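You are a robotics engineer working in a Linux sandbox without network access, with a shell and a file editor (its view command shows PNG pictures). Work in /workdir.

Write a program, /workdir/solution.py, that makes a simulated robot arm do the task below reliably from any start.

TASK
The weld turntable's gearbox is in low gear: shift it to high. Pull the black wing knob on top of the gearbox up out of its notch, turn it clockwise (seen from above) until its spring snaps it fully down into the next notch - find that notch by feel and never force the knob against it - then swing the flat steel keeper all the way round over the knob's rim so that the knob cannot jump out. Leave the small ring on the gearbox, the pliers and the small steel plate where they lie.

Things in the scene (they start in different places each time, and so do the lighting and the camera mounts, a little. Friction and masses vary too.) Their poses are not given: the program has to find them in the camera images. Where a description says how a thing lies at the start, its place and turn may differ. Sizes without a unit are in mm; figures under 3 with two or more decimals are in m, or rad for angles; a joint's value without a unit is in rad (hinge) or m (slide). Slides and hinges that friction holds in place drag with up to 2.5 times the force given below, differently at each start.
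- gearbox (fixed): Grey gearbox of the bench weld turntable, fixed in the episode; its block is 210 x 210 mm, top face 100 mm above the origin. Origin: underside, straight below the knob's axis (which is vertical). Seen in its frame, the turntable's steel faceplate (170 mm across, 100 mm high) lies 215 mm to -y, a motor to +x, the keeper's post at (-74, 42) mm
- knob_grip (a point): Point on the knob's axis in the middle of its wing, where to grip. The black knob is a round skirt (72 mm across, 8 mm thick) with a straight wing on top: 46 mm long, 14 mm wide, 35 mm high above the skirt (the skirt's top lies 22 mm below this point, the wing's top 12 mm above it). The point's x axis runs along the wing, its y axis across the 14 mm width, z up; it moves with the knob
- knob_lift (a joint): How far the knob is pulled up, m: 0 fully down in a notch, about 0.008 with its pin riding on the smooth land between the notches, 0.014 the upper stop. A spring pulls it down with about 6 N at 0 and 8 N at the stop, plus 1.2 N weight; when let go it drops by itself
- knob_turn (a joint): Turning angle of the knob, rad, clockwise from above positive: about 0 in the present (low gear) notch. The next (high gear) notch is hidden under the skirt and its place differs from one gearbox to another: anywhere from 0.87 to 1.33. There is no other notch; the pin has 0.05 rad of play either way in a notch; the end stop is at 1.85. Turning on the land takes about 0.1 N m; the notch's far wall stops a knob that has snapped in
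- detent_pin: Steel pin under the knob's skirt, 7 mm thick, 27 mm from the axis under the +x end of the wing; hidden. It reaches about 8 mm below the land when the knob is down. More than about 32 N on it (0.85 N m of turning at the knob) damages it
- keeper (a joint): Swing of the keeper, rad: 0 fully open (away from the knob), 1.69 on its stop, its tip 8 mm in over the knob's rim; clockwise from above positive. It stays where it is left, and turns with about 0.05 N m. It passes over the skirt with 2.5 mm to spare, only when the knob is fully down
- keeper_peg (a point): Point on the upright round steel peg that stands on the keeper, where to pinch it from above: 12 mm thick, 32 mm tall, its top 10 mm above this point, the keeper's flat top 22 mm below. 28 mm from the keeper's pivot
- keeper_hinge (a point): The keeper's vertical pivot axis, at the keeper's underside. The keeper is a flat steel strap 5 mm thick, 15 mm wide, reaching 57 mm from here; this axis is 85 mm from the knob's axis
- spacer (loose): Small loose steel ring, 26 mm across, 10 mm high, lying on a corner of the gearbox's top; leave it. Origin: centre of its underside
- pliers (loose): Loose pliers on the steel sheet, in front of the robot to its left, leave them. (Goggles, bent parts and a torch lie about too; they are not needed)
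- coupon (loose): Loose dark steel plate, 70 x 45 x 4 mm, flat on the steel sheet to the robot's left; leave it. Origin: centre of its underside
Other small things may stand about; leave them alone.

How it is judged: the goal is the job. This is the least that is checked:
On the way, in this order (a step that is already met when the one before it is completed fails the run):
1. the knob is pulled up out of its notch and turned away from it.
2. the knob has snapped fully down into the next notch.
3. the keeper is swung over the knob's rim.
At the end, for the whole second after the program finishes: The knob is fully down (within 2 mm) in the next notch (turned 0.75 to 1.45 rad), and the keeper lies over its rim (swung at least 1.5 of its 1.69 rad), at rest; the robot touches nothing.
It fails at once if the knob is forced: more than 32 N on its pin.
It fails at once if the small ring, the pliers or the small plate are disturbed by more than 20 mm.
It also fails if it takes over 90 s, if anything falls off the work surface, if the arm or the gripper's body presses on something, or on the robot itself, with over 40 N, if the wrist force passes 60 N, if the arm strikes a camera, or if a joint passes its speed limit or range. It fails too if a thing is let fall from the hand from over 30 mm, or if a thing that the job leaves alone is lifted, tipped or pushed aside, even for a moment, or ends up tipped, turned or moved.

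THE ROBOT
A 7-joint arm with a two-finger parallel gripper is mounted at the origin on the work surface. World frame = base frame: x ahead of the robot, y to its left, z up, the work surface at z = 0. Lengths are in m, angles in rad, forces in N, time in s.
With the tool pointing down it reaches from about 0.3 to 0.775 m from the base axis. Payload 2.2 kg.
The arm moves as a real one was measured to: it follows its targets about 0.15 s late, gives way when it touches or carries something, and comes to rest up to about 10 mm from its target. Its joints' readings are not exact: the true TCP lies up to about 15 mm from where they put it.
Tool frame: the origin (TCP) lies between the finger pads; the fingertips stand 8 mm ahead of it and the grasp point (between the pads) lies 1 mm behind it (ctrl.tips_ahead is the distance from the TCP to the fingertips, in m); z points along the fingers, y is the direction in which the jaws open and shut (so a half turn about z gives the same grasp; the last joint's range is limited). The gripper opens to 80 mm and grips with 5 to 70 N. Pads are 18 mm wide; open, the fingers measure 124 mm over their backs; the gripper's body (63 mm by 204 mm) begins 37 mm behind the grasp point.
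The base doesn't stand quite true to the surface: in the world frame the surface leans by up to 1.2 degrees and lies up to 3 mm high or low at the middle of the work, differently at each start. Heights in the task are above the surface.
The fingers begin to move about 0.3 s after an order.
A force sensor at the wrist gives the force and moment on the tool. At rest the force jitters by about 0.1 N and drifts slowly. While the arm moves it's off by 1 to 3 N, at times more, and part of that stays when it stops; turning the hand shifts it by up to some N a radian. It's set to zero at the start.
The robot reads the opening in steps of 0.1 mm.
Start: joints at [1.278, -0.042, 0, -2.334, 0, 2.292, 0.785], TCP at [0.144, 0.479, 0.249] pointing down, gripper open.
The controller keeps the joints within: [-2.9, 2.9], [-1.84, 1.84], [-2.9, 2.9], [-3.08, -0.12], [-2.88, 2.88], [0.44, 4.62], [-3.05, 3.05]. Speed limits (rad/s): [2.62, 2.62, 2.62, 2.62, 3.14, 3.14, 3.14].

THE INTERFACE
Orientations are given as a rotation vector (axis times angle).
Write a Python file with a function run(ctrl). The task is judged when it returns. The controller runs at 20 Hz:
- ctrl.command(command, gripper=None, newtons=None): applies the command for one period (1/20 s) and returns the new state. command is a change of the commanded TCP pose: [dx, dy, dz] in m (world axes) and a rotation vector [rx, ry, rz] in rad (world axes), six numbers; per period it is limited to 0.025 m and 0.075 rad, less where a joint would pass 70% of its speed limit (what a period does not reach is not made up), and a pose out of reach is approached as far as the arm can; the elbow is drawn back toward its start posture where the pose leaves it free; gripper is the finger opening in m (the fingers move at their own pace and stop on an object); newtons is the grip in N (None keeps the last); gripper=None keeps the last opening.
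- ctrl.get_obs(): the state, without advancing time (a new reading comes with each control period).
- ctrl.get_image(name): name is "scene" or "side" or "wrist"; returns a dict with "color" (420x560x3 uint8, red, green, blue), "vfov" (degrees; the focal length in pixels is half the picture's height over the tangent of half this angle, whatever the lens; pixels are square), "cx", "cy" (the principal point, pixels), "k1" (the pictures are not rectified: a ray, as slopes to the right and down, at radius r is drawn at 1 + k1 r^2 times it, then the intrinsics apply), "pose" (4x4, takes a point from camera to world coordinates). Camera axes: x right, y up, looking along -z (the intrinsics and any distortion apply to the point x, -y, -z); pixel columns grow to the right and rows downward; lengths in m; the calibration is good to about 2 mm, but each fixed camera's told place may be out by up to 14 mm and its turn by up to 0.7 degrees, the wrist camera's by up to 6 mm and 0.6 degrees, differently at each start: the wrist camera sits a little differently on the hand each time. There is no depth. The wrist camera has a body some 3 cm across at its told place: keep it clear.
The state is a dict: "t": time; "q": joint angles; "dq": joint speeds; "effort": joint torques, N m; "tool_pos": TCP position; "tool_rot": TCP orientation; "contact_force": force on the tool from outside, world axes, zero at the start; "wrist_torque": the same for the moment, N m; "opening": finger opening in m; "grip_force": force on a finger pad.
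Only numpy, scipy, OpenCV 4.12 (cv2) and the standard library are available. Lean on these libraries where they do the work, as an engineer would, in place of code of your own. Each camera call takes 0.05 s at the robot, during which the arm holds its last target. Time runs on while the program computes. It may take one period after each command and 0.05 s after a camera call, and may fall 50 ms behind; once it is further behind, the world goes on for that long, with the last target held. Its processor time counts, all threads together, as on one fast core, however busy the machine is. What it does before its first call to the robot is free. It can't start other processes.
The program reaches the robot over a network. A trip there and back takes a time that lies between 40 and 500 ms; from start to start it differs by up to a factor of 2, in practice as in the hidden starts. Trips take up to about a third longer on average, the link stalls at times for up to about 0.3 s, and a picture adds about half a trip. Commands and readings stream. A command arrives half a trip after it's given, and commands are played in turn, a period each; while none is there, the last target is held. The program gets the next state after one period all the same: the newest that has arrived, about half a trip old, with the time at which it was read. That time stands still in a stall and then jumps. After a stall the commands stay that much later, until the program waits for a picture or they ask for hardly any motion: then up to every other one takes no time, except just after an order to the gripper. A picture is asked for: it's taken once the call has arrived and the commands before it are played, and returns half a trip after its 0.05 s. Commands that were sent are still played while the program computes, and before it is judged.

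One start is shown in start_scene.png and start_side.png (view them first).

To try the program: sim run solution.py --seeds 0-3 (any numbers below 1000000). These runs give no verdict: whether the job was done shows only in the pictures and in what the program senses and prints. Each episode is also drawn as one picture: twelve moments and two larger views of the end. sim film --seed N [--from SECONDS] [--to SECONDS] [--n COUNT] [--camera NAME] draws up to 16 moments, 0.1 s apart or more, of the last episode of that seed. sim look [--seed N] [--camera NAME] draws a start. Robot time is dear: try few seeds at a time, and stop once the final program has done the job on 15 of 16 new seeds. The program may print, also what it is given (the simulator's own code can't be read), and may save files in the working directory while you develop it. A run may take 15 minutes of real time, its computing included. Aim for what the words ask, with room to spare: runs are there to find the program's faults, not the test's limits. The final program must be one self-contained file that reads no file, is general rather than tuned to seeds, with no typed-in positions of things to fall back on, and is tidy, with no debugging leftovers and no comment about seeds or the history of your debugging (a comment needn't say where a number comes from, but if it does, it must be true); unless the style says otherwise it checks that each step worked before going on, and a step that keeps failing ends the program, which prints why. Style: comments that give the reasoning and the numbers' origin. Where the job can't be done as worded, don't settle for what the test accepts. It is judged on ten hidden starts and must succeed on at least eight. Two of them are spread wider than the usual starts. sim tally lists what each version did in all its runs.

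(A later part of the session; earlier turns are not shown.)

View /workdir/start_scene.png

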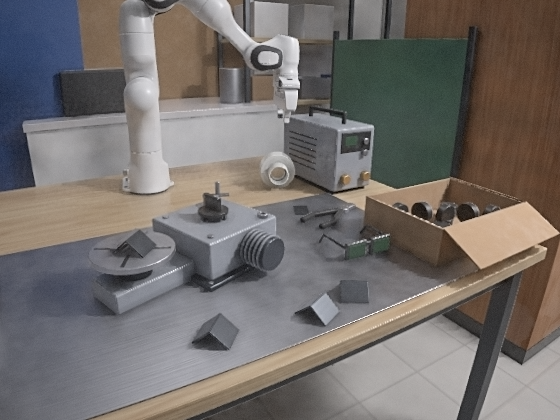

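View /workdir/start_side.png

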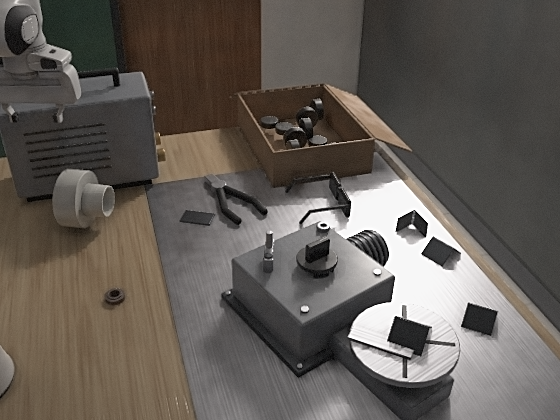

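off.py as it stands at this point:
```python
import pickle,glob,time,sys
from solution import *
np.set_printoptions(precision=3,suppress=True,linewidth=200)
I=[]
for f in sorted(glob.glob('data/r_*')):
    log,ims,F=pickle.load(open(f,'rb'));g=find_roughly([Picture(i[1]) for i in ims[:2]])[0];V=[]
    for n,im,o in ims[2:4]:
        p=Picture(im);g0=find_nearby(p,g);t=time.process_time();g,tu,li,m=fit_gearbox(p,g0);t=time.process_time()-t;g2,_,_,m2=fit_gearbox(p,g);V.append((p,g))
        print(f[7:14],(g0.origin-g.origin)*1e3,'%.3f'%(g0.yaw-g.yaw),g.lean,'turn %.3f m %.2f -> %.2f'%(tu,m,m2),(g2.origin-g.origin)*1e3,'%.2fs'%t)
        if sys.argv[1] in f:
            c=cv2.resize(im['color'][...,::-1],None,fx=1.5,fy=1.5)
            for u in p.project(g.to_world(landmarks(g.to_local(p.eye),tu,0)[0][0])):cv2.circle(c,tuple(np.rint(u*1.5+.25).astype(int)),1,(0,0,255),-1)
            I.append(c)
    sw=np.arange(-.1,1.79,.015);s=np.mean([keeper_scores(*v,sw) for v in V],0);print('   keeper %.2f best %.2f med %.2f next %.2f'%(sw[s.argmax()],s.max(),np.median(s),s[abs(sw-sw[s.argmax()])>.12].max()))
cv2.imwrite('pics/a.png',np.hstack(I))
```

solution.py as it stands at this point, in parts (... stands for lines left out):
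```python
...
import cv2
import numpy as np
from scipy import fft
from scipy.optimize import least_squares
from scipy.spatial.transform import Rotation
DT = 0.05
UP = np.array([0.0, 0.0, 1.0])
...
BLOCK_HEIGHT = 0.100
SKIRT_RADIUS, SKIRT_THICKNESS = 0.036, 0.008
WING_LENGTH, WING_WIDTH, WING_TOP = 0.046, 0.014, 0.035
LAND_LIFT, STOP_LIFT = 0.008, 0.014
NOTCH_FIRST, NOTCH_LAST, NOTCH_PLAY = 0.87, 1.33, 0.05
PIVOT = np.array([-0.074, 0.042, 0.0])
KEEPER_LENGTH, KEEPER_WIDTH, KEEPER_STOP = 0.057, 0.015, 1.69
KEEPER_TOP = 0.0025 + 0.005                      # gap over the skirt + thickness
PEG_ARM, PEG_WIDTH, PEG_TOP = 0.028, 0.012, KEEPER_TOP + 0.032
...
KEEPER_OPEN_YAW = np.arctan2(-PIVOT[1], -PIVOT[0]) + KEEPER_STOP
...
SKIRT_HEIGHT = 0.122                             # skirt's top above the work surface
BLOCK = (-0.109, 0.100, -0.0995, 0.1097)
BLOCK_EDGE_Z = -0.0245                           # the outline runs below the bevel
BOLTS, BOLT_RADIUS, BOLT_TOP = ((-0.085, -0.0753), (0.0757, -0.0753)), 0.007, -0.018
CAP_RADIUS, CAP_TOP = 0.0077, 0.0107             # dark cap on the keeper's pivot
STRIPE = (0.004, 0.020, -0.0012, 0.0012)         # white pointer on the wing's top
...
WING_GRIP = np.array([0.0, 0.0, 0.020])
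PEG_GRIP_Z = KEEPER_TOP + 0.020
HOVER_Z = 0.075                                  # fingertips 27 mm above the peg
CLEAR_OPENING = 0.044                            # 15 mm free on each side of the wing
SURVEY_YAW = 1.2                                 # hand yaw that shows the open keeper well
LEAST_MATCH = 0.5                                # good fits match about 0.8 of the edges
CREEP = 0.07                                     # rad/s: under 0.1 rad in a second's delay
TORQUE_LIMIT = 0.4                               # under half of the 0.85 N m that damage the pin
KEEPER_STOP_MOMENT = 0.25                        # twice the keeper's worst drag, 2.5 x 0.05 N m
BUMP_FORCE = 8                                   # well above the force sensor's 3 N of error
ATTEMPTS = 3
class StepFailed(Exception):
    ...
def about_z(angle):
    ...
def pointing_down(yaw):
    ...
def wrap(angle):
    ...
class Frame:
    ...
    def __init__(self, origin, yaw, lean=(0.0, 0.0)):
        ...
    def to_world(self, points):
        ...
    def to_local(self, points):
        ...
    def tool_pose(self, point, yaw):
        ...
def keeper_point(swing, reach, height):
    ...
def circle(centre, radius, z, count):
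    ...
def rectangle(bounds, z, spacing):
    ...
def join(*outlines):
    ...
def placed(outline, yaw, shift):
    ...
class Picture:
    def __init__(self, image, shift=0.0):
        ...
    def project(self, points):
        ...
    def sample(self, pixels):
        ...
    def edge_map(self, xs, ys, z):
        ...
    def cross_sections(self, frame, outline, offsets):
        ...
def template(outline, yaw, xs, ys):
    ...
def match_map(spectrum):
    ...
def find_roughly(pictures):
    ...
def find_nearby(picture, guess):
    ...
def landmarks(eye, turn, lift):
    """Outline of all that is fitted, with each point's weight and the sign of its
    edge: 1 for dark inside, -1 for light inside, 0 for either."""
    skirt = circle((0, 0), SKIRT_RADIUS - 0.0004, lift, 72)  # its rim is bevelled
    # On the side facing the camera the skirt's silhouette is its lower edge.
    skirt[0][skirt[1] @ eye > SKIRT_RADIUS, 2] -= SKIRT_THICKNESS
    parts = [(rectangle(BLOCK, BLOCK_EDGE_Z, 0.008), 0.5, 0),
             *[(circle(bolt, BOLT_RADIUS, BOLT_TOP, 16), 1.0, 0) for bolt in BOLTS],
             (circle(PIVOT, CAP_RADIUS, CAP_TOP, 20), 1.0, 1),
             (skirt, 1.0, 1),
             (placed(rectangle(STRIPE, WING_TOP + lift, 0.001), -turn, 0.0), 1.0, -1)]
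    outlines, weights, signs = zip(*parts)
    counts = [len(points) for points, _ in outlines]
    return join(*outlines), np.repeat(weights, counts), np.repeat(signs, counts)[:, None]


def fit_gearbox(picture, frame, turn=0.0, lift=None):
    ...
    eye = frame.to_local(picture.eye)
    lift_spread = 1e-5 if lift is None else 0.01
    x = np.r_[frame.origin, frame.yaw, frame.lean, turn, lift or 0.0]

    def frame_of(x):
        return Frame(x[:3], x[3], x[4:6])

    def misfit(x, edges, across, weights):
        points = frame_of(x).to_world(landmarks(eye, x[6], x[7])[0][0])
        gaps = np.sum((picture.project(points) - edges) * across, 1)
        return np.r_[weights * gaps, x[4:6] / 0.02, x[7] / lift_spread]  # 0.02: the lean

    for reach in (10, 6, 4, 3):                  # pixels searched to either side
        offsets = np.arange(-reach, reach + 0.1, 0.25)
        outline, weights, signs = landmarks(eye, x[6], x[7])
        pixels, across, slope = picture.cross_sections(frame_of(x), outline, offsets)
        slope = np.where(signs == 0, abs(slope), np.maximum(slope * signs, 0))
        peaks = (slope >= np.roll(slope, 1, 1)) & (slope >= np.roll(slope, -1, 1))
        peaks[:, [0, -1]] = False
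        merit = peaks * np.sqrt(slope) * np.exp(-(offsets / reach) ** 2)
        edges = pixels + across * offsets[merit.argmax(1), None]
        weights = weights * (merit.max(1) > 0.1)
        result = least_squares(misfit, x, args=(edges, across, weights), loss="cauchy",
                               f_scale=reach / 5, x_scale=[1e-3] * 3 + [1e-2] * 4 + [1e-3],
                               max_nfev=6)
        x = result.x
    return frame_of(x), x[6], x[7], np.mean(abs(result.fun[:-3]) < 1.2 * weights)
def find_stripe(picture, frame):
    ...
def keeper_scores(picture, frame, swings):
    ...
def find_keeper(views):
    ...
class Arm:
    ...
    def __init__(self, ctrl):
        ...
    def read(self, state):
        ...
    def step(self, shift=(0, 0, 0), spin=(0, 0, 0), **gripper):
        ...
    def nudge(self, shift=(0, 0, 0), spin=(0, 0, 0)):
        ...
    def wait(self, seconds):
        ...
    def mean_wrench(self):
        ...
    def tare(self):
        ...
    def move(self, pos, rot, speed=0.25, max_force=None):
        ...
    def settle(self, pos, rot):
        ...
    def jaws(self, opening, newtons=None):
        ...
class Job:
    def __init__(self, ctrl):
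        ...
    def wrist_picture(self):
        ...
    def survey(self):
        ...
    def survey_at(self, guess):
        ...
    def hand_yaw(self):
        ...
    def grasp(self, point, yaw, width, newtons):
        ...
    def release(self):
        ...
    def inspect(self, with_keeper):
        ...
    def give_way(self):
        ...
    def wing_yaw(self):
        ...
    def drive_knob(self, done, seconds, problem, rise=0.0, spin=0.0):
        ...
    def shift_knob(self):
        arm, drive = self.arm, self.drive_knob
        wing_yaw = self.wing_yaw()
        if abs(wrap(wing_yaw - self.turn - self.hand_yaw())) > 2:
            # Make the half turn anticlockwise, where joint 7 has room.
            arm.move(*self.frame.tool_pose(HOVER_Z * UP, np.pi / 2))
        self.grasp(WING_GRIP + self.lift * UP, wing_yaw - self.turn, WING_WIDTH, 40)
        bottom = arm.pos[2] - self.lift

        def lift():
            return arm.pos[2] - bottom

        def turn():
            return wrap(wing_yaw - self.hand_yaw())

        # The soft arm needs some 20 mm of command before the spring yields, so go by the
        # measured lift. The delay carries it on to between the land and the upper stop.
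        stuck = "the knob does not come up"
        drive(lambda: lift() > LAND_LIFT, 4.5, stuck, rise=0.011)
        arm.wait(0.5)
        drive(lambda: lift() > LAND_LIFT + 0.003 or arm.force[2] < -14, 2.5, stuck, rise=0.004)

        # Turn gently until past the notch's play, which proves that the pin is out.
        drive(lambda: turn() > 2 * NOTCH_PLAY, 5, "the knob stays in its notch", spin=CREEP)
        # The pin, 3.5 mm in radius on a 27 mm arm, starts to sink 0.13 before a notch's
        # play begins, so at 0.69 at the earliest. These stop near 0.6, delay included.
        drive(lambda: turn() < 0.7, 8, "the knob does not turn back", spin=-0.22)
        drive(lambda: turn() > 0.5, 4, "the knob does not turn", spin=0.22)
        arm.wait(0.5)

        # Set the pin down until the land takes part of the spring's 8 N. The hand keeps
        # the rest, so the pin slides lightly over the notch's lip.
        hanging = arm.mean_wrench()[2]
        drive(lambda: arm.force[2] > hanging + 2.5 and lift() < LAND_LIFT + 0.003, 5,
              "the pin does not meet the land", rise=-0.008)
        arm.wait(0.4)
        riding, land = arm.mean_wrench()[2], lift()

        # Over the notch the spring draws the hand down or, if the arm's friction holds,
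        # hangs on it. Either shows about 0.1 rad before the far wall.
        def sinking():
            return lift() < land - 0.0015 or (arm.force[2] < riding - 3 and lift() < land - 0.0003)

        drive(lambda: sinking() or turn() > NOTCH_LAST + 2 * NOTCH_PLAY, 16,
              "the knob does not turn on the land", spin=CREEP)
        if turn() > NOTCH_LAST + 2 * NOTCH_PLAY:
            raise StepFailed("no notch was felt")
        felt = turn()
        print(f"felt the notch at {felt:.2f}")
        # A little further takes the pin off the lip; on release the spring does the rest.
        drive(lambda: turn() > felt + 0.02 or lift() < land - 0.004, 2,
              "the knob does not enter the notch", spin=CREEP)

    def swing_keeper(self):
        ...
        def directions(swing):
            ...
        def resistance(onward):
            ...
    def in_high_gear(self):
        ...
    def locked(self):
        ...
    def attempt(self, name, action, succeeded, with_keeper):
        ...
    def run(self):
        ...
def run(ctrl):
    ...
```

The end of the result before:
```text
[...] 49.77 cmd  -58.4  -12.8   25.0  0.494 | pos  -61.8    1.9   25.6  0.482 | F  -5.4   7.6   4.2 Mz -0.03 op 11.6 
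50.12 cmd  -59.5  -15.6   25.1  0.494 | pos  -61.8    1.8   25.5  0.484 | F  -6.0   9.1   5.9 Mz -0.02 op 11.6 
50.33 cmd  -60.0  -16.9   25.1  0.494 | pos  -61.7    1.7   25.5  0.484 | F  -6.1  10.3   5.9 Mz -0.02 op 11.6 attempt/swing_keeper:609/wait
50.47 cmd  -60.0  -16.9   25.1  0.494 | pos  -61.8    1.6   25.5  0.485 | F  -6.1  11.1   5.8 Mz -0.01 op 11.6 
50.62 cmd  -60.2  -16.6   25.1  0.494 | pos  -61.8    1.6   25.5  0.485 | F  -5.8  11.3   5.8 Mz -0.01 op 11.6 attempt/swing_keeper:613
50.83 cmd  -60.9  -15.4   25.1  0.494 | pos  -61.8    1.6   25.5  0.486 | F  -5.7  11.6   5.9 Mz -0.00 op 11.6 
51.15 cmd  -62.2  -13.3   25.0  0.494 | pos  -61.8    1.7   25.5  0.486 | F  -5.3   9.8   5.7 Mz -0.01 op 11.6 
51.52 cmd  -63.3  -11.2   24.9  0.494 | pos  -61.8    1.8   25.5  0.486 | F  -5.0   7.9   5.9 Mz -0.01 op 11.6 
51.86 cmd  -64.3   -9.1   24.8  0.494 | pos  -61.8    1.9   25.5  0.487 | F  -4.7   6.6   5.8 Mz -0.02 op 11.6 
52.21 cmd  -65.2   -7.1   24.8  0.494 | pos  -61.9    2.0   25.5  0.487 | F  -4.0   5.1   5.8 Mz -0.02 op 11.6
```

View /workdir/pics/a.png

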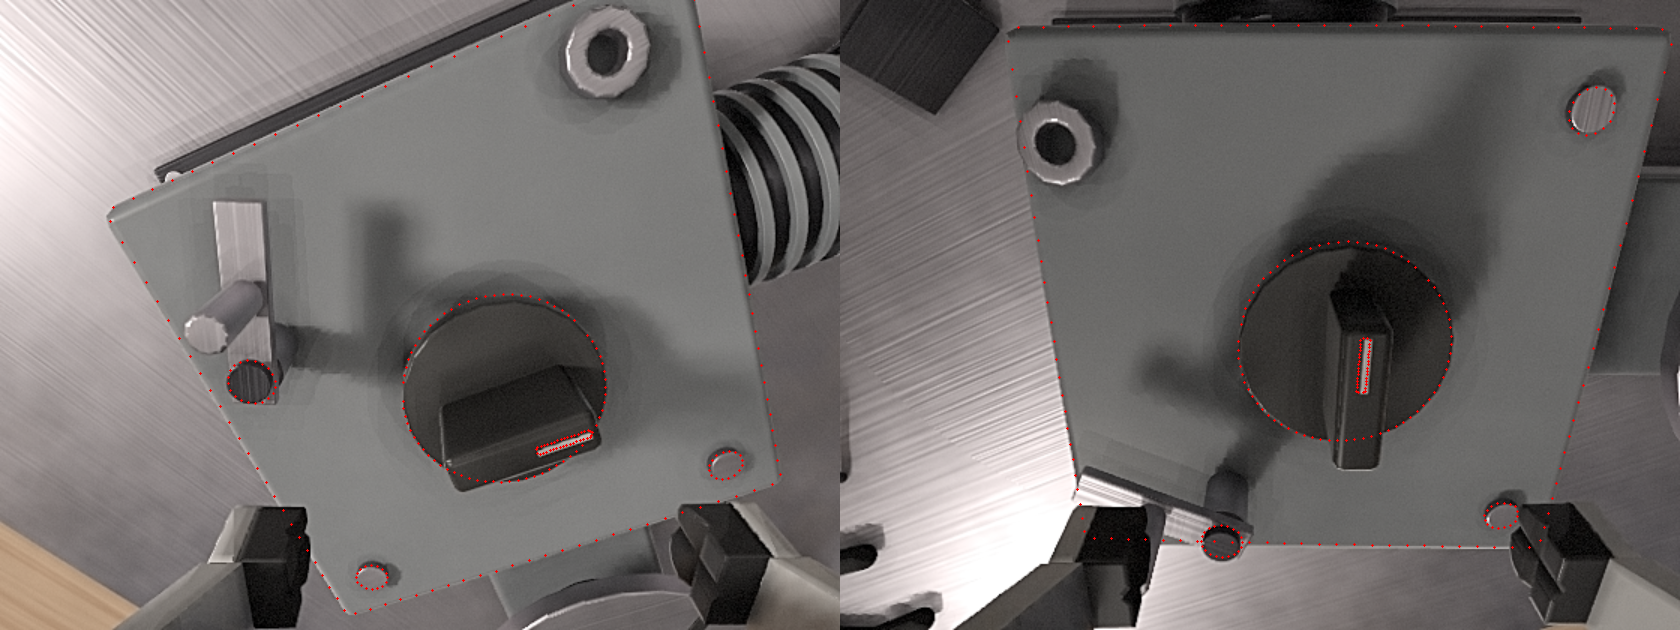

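```bash
cd /workdir; python3 - <<'E'
s=open('solution.py').read()
def rep(a,b):
    global s
    assert s.count(a)==1,a; s=s.replace(a,b)
rep('''    def misfit(x, edges, across, weights):
''','''    def misfit(change, start, edges, across, weights):
        x = start + change
''')
rep('''        result = least_squares(misfit, x, args=(edges, across, weights), loss="cauchy",
                               f_scale=reach / 5, x_scale=[1e-3] * 3 + [1e-2] * 4 + [1e-3],
                               max_nfev=6)
        x = result.x
''','''        # Solving for the change keeps the solver's first steps near x_scale.
        result = least_squares(misfit, np.zeros(8), args=(x, edges, across, weights),
                               loss="cauchy", f_scale=reach / 5, ftol=1e-3, max_nfev=25,
                               x_scale=[1e-3] * 3 + [1e-2] * 4 + [1e-3])
        x = x + result.x
''')
rep('''    skirt = circle((0, 0), SKIRT_RADIUS - 0.0004, lift, 72)  # its rim is bevelled
''','''    skirt = circle((0, 0), SKIRT_RADIUS - 0.0005, lift, 72)  # as measured in the pictures
''')
rep('''        return np.r_[weights * gaps, x[4:6] / 0.02, x[7] / lift_spread]  # 0.02: the lean
''','''        # The last terms hold the lean near the 1.2 degrees allowed, and the lift in range.
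        return np.r_[weights * gaps, x[4:6] / 0.02, x[7] / lift_spread]
''')
open('solution.py','w').write(s)
E
python3 off.py 1422504 | grep -v keeper
cat solution.py wrap.txt > t1.py; cat >> t1.py <<'E'
Job.wing_yaw=lambda s:np.pi
E
cat solution.py wrap.txt > t2.py; cat >> t2.py <<'E'
_d=Job.drive_knob;_c=[0,0]
def _dk(s,done,sec,prob,**k):
    if sec==16 and not _c[0]:
        _c[0]=1;return _d(s,done,1,'INJECTED',**k)
    return _d(s,done,sec,prob,**k)
Job.drive_knob=_dk
_g=Job.give_way
def _gw(s):
    if s.arm.opening<.0125:
        _c[1]+=1
        if _c[1]==45: raise StepFailed('INJECTED')
    return _g(s)
Job.give_way=_gw
E
sim run t1.py --seeds 7; sim run t2.py --seeds 12
```

```text
1401780 [ 0.741  0.953 -0.544] 0.002 [-0.028 -0.021] turn 0.009 m 0.82 -> 0.82 [-0.033 -0.041 -0.032] 0.09s
1401780 [-1.116 -1.765 -4.399] -0.002 [-0.028 -0.015] turn -0.009 m 0.88 -> 0.87 [-0.008 -0.001  0.006] 0.13s
1420913 [-2.1    0.718  1.762] 0.017 [-0.019 -0.003] turn 0.004 m 0.80 -> 0.81 [-0.016  0.009  0.027] 0.12s
1420913 [0.673 1.021 1.832] -0.022 [-0.025 -0.006] turn 0.001 m 0.81 -> 0.82 [-0.014  0.004 -0.001] 0.14s
1422485 [0.657 1.009 0.578] -0.007 [ 0.004 -0.011] turn 0.004 m 0.85 -> 0.85 [-0.003  0.026  0.015] 0.12s
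1422485 [-0.27  -0.427 -3.177] -0.002 [ 0.004 -0.013] turn -0.005 m 0.81 -> 0.81 [-0.021 -0.001 -0.024] 0.08s
1422504 [-0.094  0.223 -2.587] 0.014 [-0.016  0.013] turn 0.008 m 0.81 -> 0.80 [0.019 0.021 0.054] 0.12s
1422504 [-1.267 -0.805 -2.264] -0.002 [-0.013  0.005] turn 0.005 m 0.81 -> 0.80 [-0.014  0.006  0.003] 0.08s
1425644 [-0.485 -1.796 -0.948] -0.007 [-0.023  0.004] turn 0.011 m 0.83 -> 0.83 [ 0.006 -0.002  0.016] 0.09s
1425644 [-0.551  0.175  2.368] 0.021 [-0.016  0.005] turn -0.001 m 0.80 -> 0.78 [-0.095 -0.018 -0.014] 0.08s
seed 7: ran (56.98 s, 1.12 s of it while the program computed)
  peaks (forces smoothed over 0.04 s; joint_speed as a share of its limit): {'wrist_N': 10.66, 'joint_speed': 0.46}
  printed:
    knob at [0.592 0.05  0.131], gearbox yaw -0.56, keeper at 0.38
    felt the notch at 1.11
    shifting: knob turned 1.17, -0.1 mm up, keeper at 0.38
    locking: knob turned 1.17, 0.7 mm up, keeper at 1.68
    done: high gear, keeper closed
    log 1400077 match [0.86, 0.74, 0.86, 0.81]
    Mz -0.05..0.07 maxlift 14.6 origins [[0.3, -1.8, 0.9], [0.9, -0.5, 0.2]] mount [-1.3 -0.8  0. ]
seed 7 drawn, picture: /workdir/pics/film_37_7.png
1 run
seed 12: ran (76.0 s, 1.01 s of it while the program computed)
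  peaks (forces smoothed over 0.04 s; joint_speed as a share of its limit): {'wrist_N': 10.44, 'joint_speed': 0.4}
  printed:
    knob at [0.65  0.049 0.138], gearbox yaw -0.55, keeper at 0.18
    shifting: INJECTED
    shifting: knob turned 0.68, 7.5 mm up, keeper at 0.18
    felt the notch at 1.00
    shifting: knob turned 1.04, -1.2 mm up, keeper at 0.18
    locking: INJECTED
    locking: knob turned 1.04, -0.8 mm up, keeper at 1.02
    locking: knob turned 1.04, -1.1 mm up, keeper at 1.65
    done: high gear, keeper closed
    log 1410825 match [0.81, 0.86, 0.78, 0.87, 0.88, 0.78]
    Mz -0.03..0.08 maxlift 13.0 origins [[0.2, -0.3, 0.2], [0.2, 0.1, 0.1], [0.3, -0.1, 0.7], [0.3, 0.0, 0.3]] mount [0.9 0.1 0. ]
seed 12 drawn, picture: /workdir/pics/film_38_12.png
1 run
```

```bash
cd /workdir; python3 - <<'E'
s=open('solution.py').read()
def rep(a,b):
    global s
    assert s.count(a)==1,a; s=s.replace(a,b)
rep("drive(lambda: lift() > LAND_LIFT, 4.5, stuck, rise=0.011)\n        arm.wait(0.5)\n","drive(lambda: lift() > LAND_LIFT / 2, 4.5, stuck, rise=0.011)\n")
rep("lift() > LAND_LIFT + 0.003 or arm.force[2] < -14, 2.5, stuck, rise=0.004)","lift() > LAND_LIFT + 0.0025 or arm.force[2] < -14, 3, stuck, rise=0.004)")
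rep('''        # measured lift. The delay carries it on to between the land and the upper stop.
''','''        # measured lift, and end between the land and the upper stop. 14 N is more than
        # the spring and the knob's weight can pull.
''')
open('solution.py','w').write(s)
E
sim run solution.py --seeds 100-107
```

```text
seed 100: ran (55.82 s, 0.97 s of it while the program computed)
  peaks (forces smoothed over 0.04 s; joint_speed as a share of its limit): {'wrist_N': 10.74, 'joint_speed': 0.4}
  printed:
    knob at [0.62  0.076 0.131], gearbox yaw -0.28, keeper at 0.38
    felt the notch at 1.11
    shifting: knob turned 1.16, -0.8 mm up, keeper at 0.38
    locking: knob turned 1.17, -1.0 mm up, keeper at 1.67
    done: high gear, keeper closed
seed 101: ran (52.22 s, 1.1 s of it while the program computed)
  peaks (forces smoothed over 0.04 s; joint_speed as a share of its limit): {'wrist_N': 13.04, 'joint_speed': 0.4}
  printed:
    knob at [0.519 0.136 0.128], gearbox yaw -0.02, keeper at 0.14
    felt the notch at 0.93
    shifting: knob turned 0.98, -1.1 mm up, keeper at 0.14
    locking: knob turned 0.97, -0.3 mm up, keeper at 1.68
    done: high gear, keeper closed
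seed 102: ran (54.66 s, 1.07 s of it while the program computed)
  peaks (forces smoothed over 0.04 s; joint_speed as a share of its limit): {'wrist_N': 12.9, 'joint_speed': 0.4}
  printed:
    knob at [0.568 0.073 0.121], gearbox yaw -0.31, keeper at 0.08
    felt the notch at 1.07
    shifting: knob turned 1.12, -0.1 mm up, keeper at 0.08
    locking: knob turned 1.13, -0.8 mm up, keeper at 1.67
    done: high gear, keeper closed
seed 103: ran (52.23 s, 1.27 s of it while the program computed)
  peaks (forces smoothed over 0.04 s; joint_speed as a share of its limit): {'wrist_N': 12.85, 'joint_speed': 0.4}
  printed:
    knob at [ 0.674 -0.102  0.137], gearbox yaw 0.41, keeper at 0.10
    felt the notch at 0.89
    inspection: only 49% of the gearbox's edges match
    shifting: knob turned 0.97, -0.7 mm up, keeper at 0.10
    locking: knob turned 0.94, -0.5 mm up, keeper at 1.67
    done: high gear, keeper closed
seed 104: ran (55.64 s, 0.9 s of it while the program computed)
  peaks (forces smoothed over 0.04 s; joint_speed as a share of its limit): {'wrist_N': 11.97, 'joint_speed': 0.4}
  printed:
    knob at [ 0.691 -0.037  0.13 ], gearbox yaw -0.48, keeper at 0.14
    felt the notch at 1.00
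    shifting: knob turned 1.05, -0.8 mm up, keeper at 0.14
    locking: knob turned 1.07, -0.1 mm up, keeper at 1.68
    done: high gear, keeper closed
seed 105: ran (55.51 s, 1.07 s of it while the program computed)
  peaks (forces smoothed over 0.04 s; joint_speed as a share of its limit): {'wrist_N': 15.69, 'joint_speed': 0.4}
  printed:
    knob at [0.627 0.038 0.134], gearbox yaw 0.26, keeper at 0.18
    felt the notch at 0.91
    shifting: knob turned 0.96, -0.4 mm up, keeper at 0.18
    locking: knob turned 0.95, 0.5 mm up, keeper at 1.67
    done: high gear, keeper closed
seed 106: ran (53.9 s, 0.93 s of it while the program computed)
  peaks (forces smoothed over 0.04 s; joint_speed as a share of its limit): {'wrist_N': 12.83, 'joint_speed': 0.4}
  printed:
    knob at [0.524 0.11  0.13 ], gearbox yaw 0.05, keeper at 0.28
    felt the notch at 1.20
    shifting: knob turned 1.26, -1.0 mm up, keeper at 0.28
    locking: knob turned 1.25, -0.6 mm up, keeper at 1.68
    done: high gear, keeper closed
seed 107: ran (55.33 s, 0.97 s of it while the program computed)
  peaks (forces smoothed over 0.04 s; joint_speed as a share of its limit): {'wrist_N': 11.87, 'joint_speed': 0.4}
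  printed:
    knob at [0.538 0.146 0.127], gearbox yaw 0.12, keeper at 0.10
    felt the notch at 1.14
    shifting: knob turned 1.19, -0.4 mm up, keeper at 0.10
    locking: knob turned 1.19, -1.5 mm up, keeper at 1.67
    done: high gear, keeper closed
seed 100 drawn, picture: /workdir/pics/film_46_100.png
seed 101 drawn, picture: /workdir/pics/film_46_101.png
seed 102 drawn, picture: /workdir/pics/film_46_102.png
seed 103 drawn, picture: /workdir/pics/film_46_103.png
seed 104 drawn, picture: /workdir/pics/film_46_104.png
seed 105 drawn, picture: /workdir/pics/film_46_105.png
seed 106 drawn, picture: /workdir/pics/film_46_106.png
seed 107 drawn, picture: /workdir/pics/film_46_107.png
8 run
```

```bash
cd /workdir; sim run solution.py --seeds 108-115 | grep -v -e printed -e drawn; python3 -c "
import cv2,glob,numpy as np
I=[cv2.imread(glob.glob('pics/film_*_%d.png'%s)[0])[675:] for s in range(100,116)]
for n,o in (('a',0),('b',8)):
  cv2.imwrite('pics/%s.png'%n,cv2.resize(np.vstack([np.hstack(I[o+i:o+i+2]) for i in (0,2,4,6)]),None,fx=.8,fy=.8,interpolation=cv2.INTER_AREA))"; sim tally | tail -15
```

View /workdir/pics/a.png

View /workdir/pics/b.png

```text
seed 108: ran (53.17 s, 1.12 s of it while the program computed)
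  peaks (forces smoothed over 0.04 s; joint_speed as a share of its limit): {'wrist_N': 12.31, 'joint_speed': 0.39}
    knob at [ 0.582 -0.034  0.128], gearbox yaw -0.40, keeper at 0.12
    felt the notch at 0.98
    shifting: knob turned 1.04, -0.6 mm up, keeper at 0.12
    locking: knob turned 1.03, -0.8 mm up, keeper at 1.67
    done: high gear, keeper closed
seed 109: ran (58.08 s, 1.06 s of it while the program computed)
  peaks (forces smoothed over 0.04 s; joint_speed as a share of its limit): {'wrist_N': 11.58, 'joint_speed': 0.4}
    knob at [ 0.688 -0.091  0.141], gearbox yaw -0.08, keeper at 0.21
    felt the notch at 1.22
    shifting: knob turned 1.27, -0.3 mm up, keeper at 0.21
    locking: knob turned 1.27, 0.7 mm up, keeper at 1.67
    done: high gear, keeper closed
seed 110: ran (56.27 s, 1.06 s of it while the program computed)
  peaks (forces smoothed over 0.04 s; joint_speed as a share of its limit): {'wrist_N': 12.22, 'joint_speed': 0.4}
    knob at [ 0.555 -0.008  0.132], gearbox yaw -0.14, keeper at 0.17
    felt the notch at 1.11
    shifting: knob turned 1.18, 0.7 mm up, keeper at 0.17
    locking: knob turned 1.17, 0.7 mm up, keeper at 1.67
    done: high gear, keeper closed
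seed 111: ran (54.34 s, 1.22 s of it while the program computed)
  peaks (forces smoothed over 0.04 s; joint_speed as a share of its limit): {'wrist_N': 11.94, 'joint_speed': 0.4}
    knob at [ 0.658 -0.001  0.135], gearbox yaw -0.23, keeper at 0.11
    felt the notch at 0.92
    shifting: knob turned 0.98, -1.4 mm up, keeper at 0.11
    locking: knob turned 0.97, -0.5 mm up, keeper at 1.67
    done: high gear, keeper closed
seed 112: ran (52.6 s, 0.98 s of it while the program computed)
  peaks (forces smoothed over 0.04 s; joint_speed as a share of its limit): {'wrist_N': 11.85, 'joint_speed': 0.37}
    knob at [0.592 0.092 0.129], gearbox yaw -0.18, keeper at 0.05
    felt the notch at 0.88
    shifting: knob turned 0.91, -2.4 mm up, keeper at 0.05
    locking: knob turned 0.92, -1.1 mm up, keeper at 1.67
    done: high gear, keeper closed
seed 113: ran (53.33 s, 1.05 s of it while the program computed)
  peaks (forces smoothed over 0.04 s; joint_speed as a share of its limit): {'wrist_N': 13.27, 'joint_speed': 0.4}
    knob at [ 0.609 -0.009  0.131], gearbox yaw 0.16, keeper at 0.32
    felt the notch at 0.97
    shifting: knob turned 1.01, -1.5 mm up, keeper at 0.32
    locking: knob turned 1.03, -0.5 mm up, keeper at 1.67
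    done: high gear, keeper closed
seed 114: ran (58.44 s, 0.97 s of it while the program computed)
  peaks (forces smoothed over 0.04 s; joint_speed as a share of its limit): {'wrist_N': 11.11, 'joint_speed': 0.4}
    knob at [ 0.645 -0.056  0.13 ], gearbox yaw 0.06, keeper at 0.04
    felt the notch at 1.22
    shifting: knob turned 1.27, -0.9 mm up, keeper at 0.04
    locking: knob turned 1.28, -0.8 mm up, keeper at 1.67
    done: high gear, keeper closed
seed 115: ran (56.2 s, 1.04 s of it while the program computed)
  peaks (forces smoothed over 0.04 s; joint_speed as a share of its limit): {'wrist_N': 11.89, 'joint_speed': 0.4}
    knob at [ 0.515 -0.034  0.123], gearbox yaw 0.01, keeper at 0.24
    felt the notch at 1.15
    shifting: knob turned 1.20, -1.0 mm up, keeper at 0.24
    locking: knob turned 1.20, -0.5 mm up, keeper at 1.67
    done: high gear, keeper closed
8 run
version 1, p0.py: 1 runs, on seeds 0; peak wrist force 0 N, highest fall 0 mm, largest shift of a thing to be left alone 0 mm
version 2, p1.py: 1 runs, on seeds 0; peak wrist force 1 N, highest fall 0 mm, largest shift of a thing to be left alone 0 mm
version 3, p2.py: 12 runs, on seeds 1-12; peak wrist force 0 N, highest fall 0 mm, largest shift of a thing to be left alone 0 mm
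version 4, p2.py: 12 runs, on seeds 1-12; peak wrist force 0 N, highest fall 0 mm, largest shift of a thing to be left alone 0 mm
version 5, p3.py: 5 runs, on seeds 1,5-6,9,11; peak wrist force 3 N, highest fall 0 mm, largest shift of a thing to be left alone 0 mm
version 6, dev.py: 1 runs, on seeds 1; peak wrist force 11 N, highest fall 0 mm, largest shift of a thing to be left alone 0 mm
version 7, dev.py: 4 runs, on seeds 5-6,9,11; peak wrist force 14 N, highest fall 0 mm, largest shift of a thing to be left alone 0 mm
version 8, t1.py: 1 runs, on seeds 7; peak wrist force 11 N, highest fall 0 mm, largest shift of a thing to be left alone 0 mm
version 9, t2.py: 1 runs, on seeds 12; peak wrist force 10 N, highest fall 0 mm, largest shift of a thing to be left alone 0 mm
version 10, solution.py as it stands: 16 runs, on seeds 100-115; peak wrist force 16 N, highest fall 0 mm, largest shift of a thing to be left alone 0 mm
```

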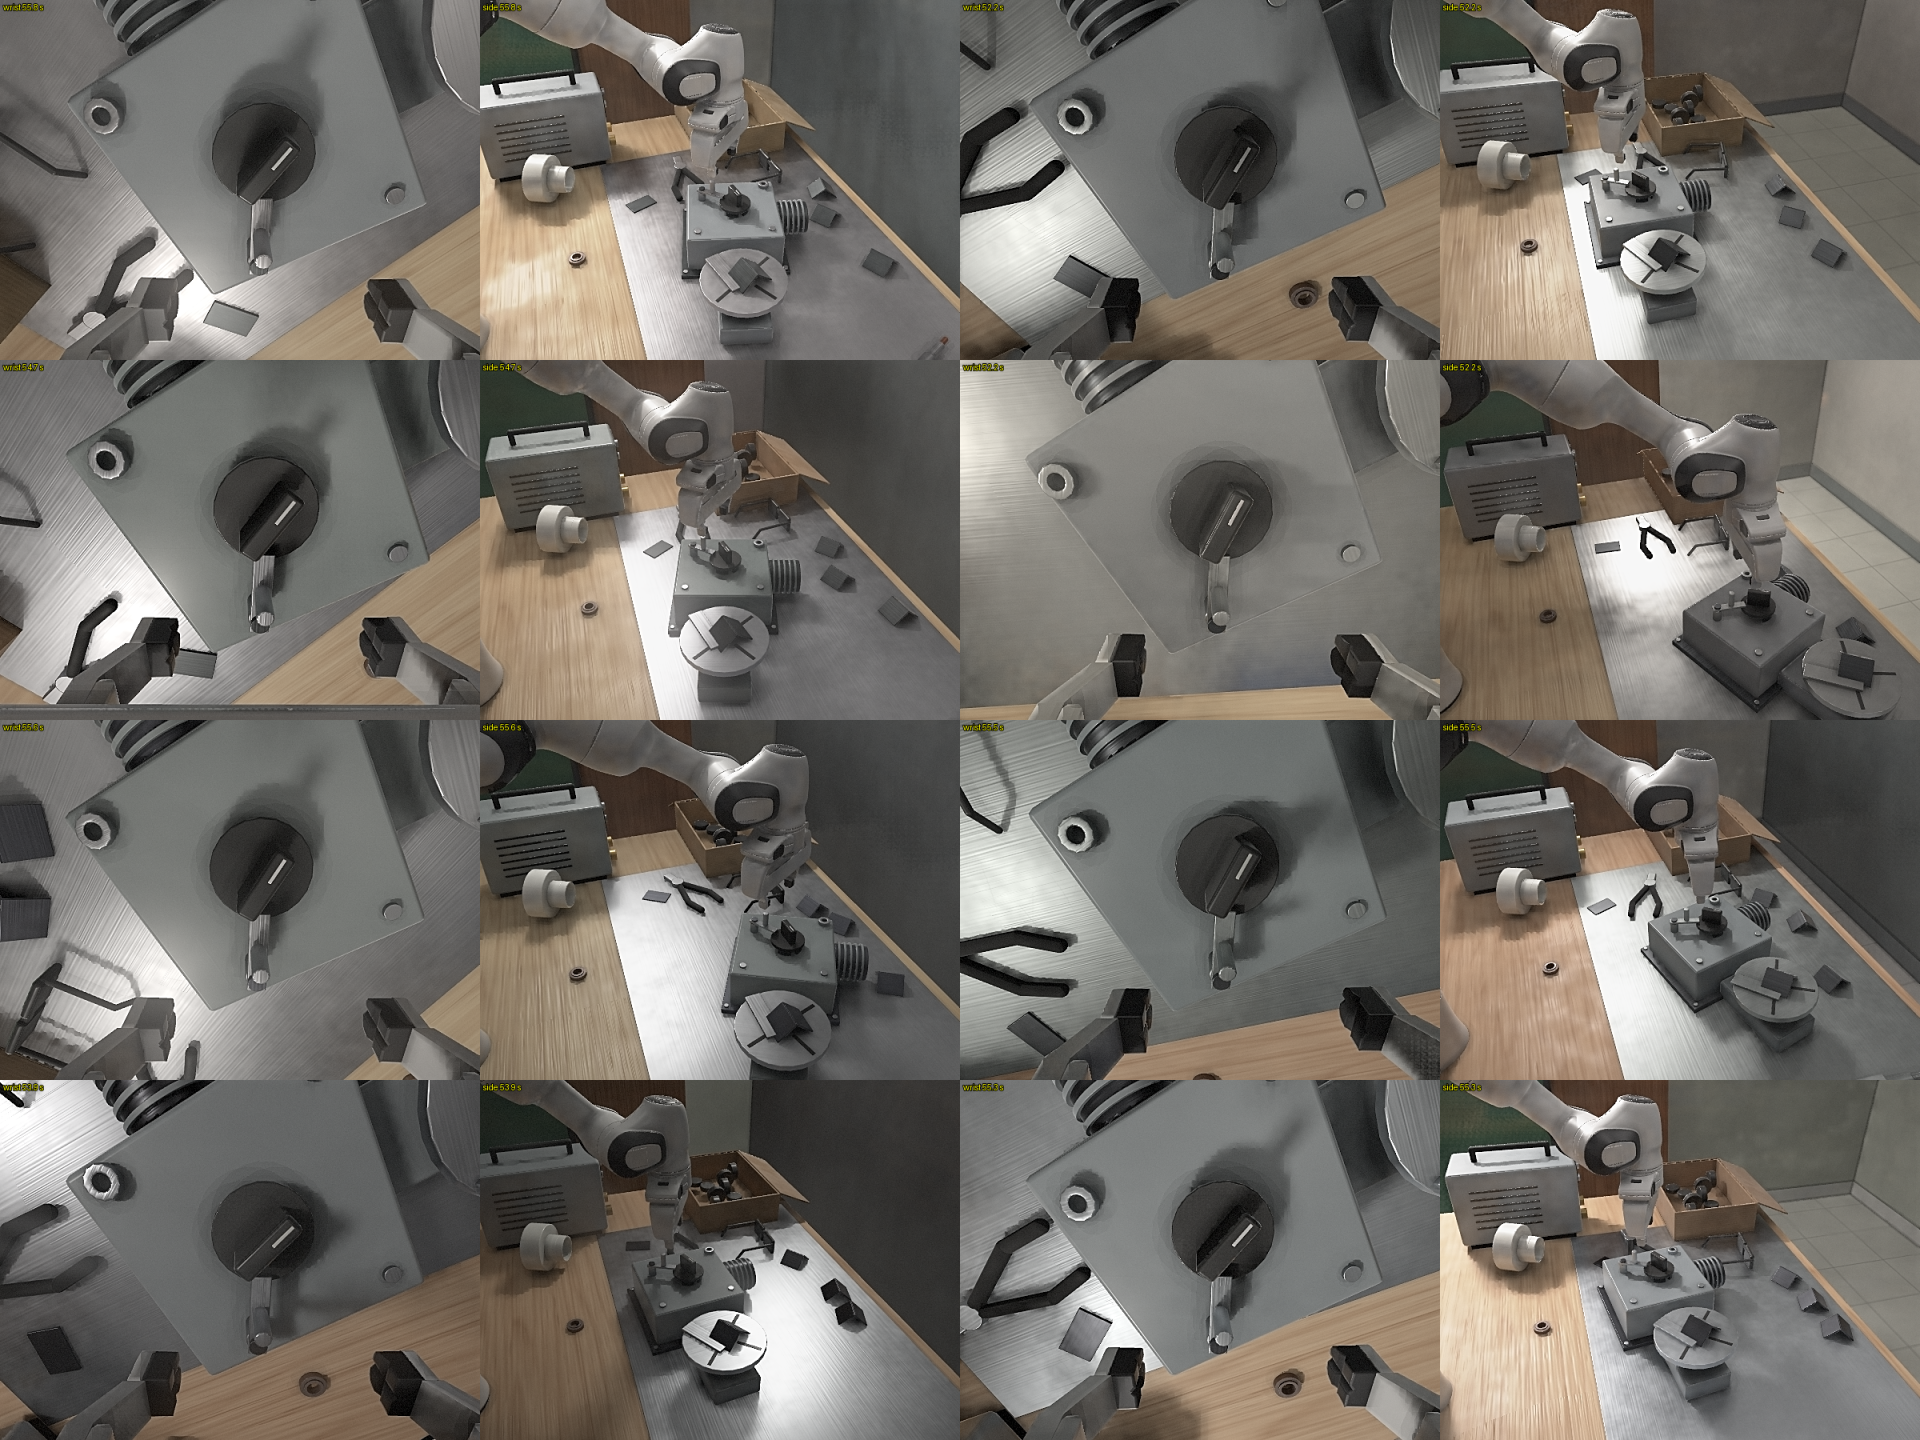

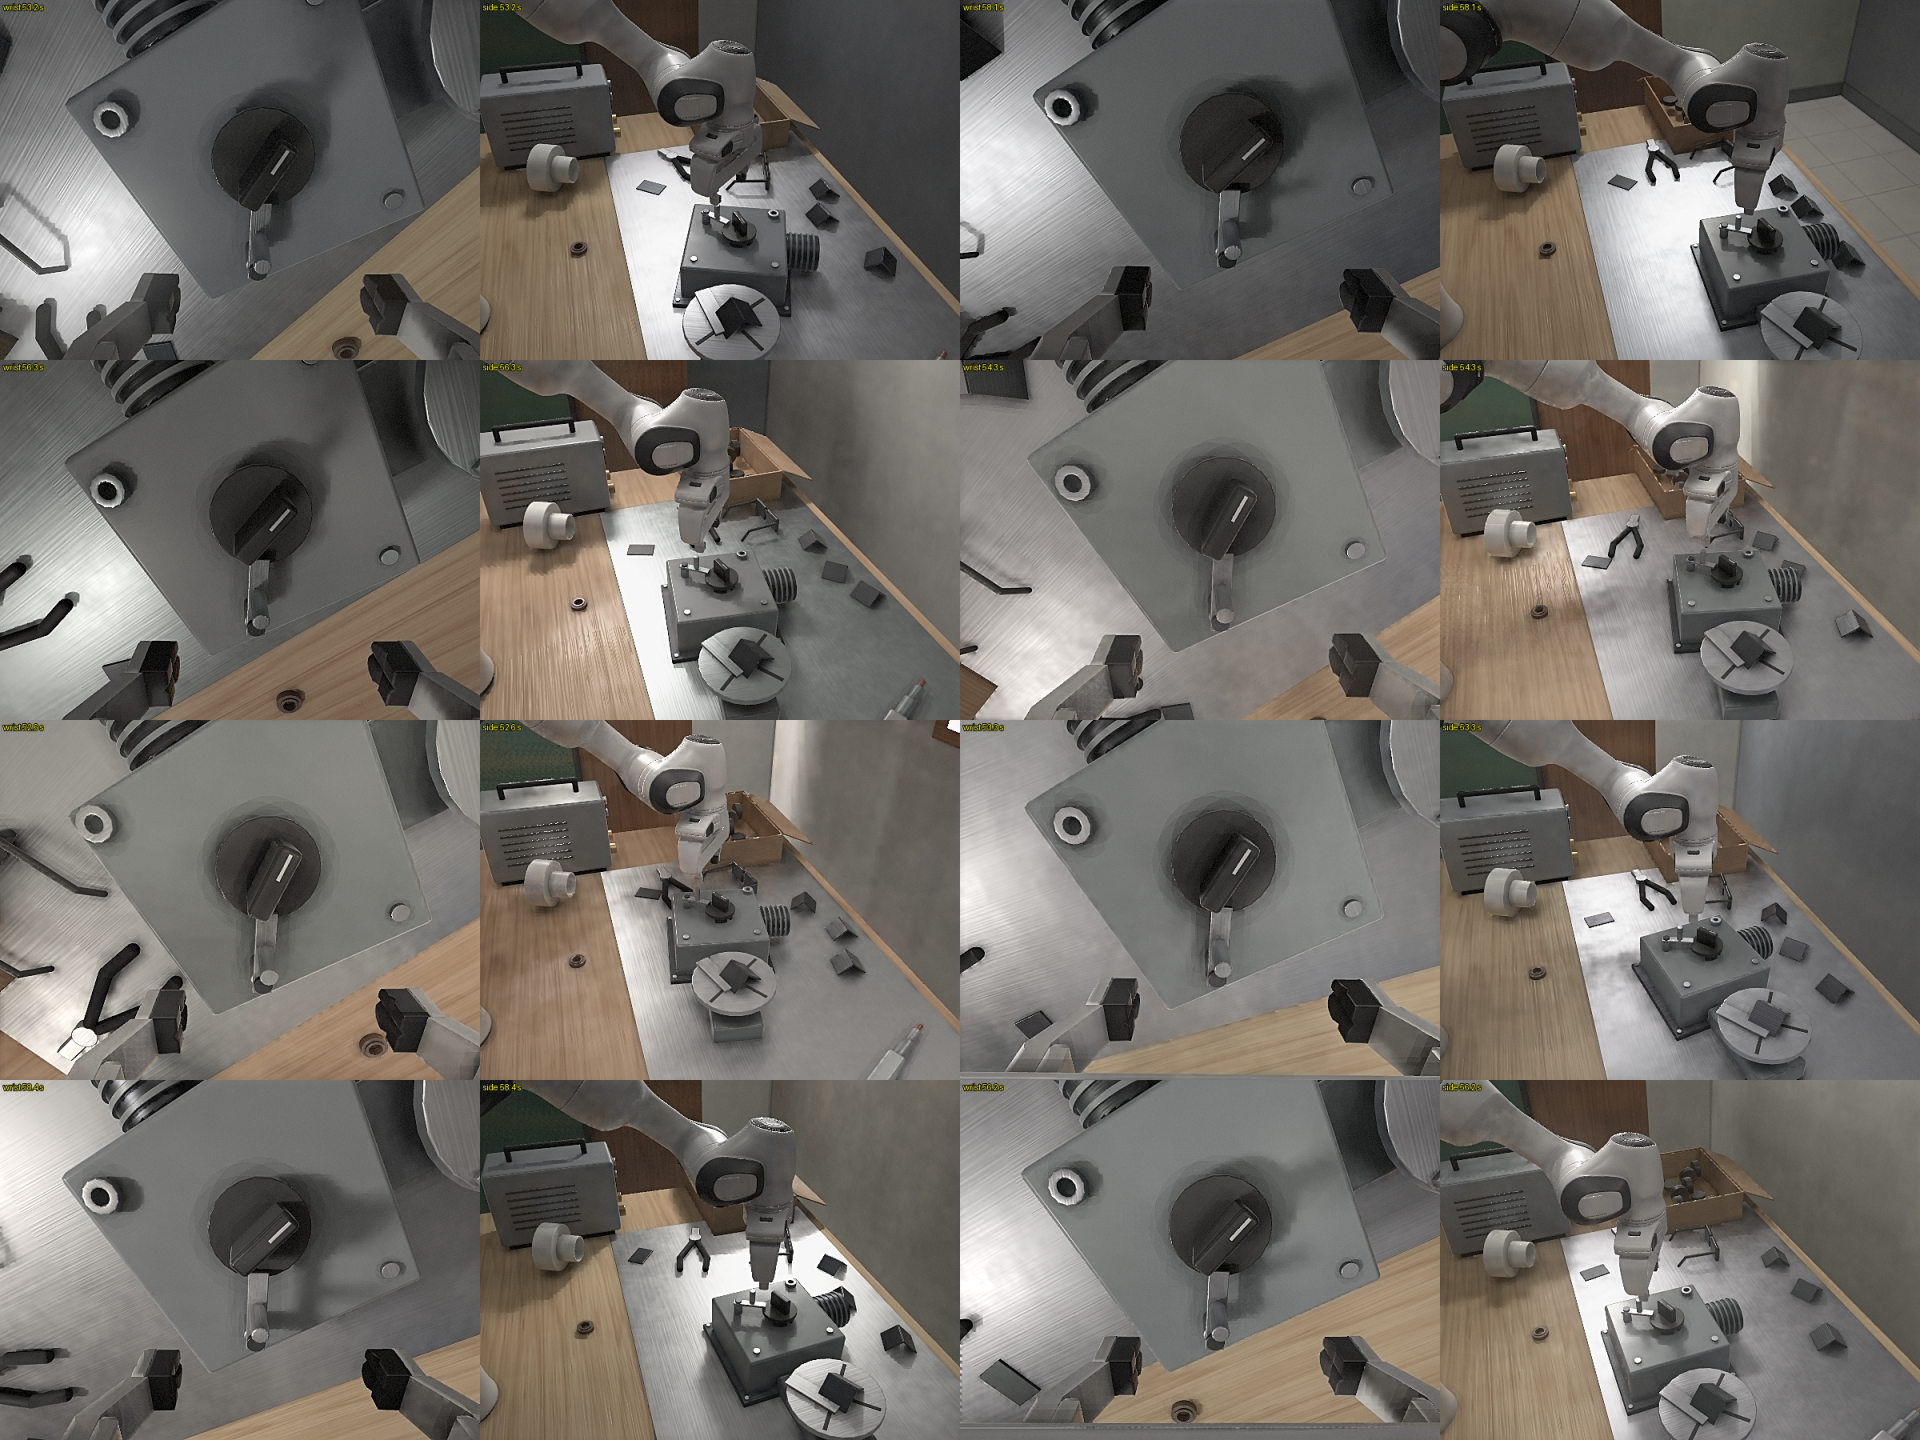

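```bash
cd /workdir; mkdir -p dev && mv p?.py t?.py dev.py ba.py tri.py he.py fine.py coarse.py cam.py off.py plot.py wrap.txt data dev/; rm -rf __pycache__; grep -n -i -E "seed|open\(|pickle|debug|^import|^from" solution.py; wc -l solution.py; sim tally | tail -1
```

```text
14:import cv2
15:import numpy as np
16:from scipy import fft
17:from scipy.optimize import least_squares
18:from scipy.spatial.transform import Rotation
653 solution.py
version 10, solution.py as it stands: 16 runs, on seeds 100-115; peak wrist force 16 N, highest fall 0 mm, largest shift of a thing to be left alone 0 mm
```

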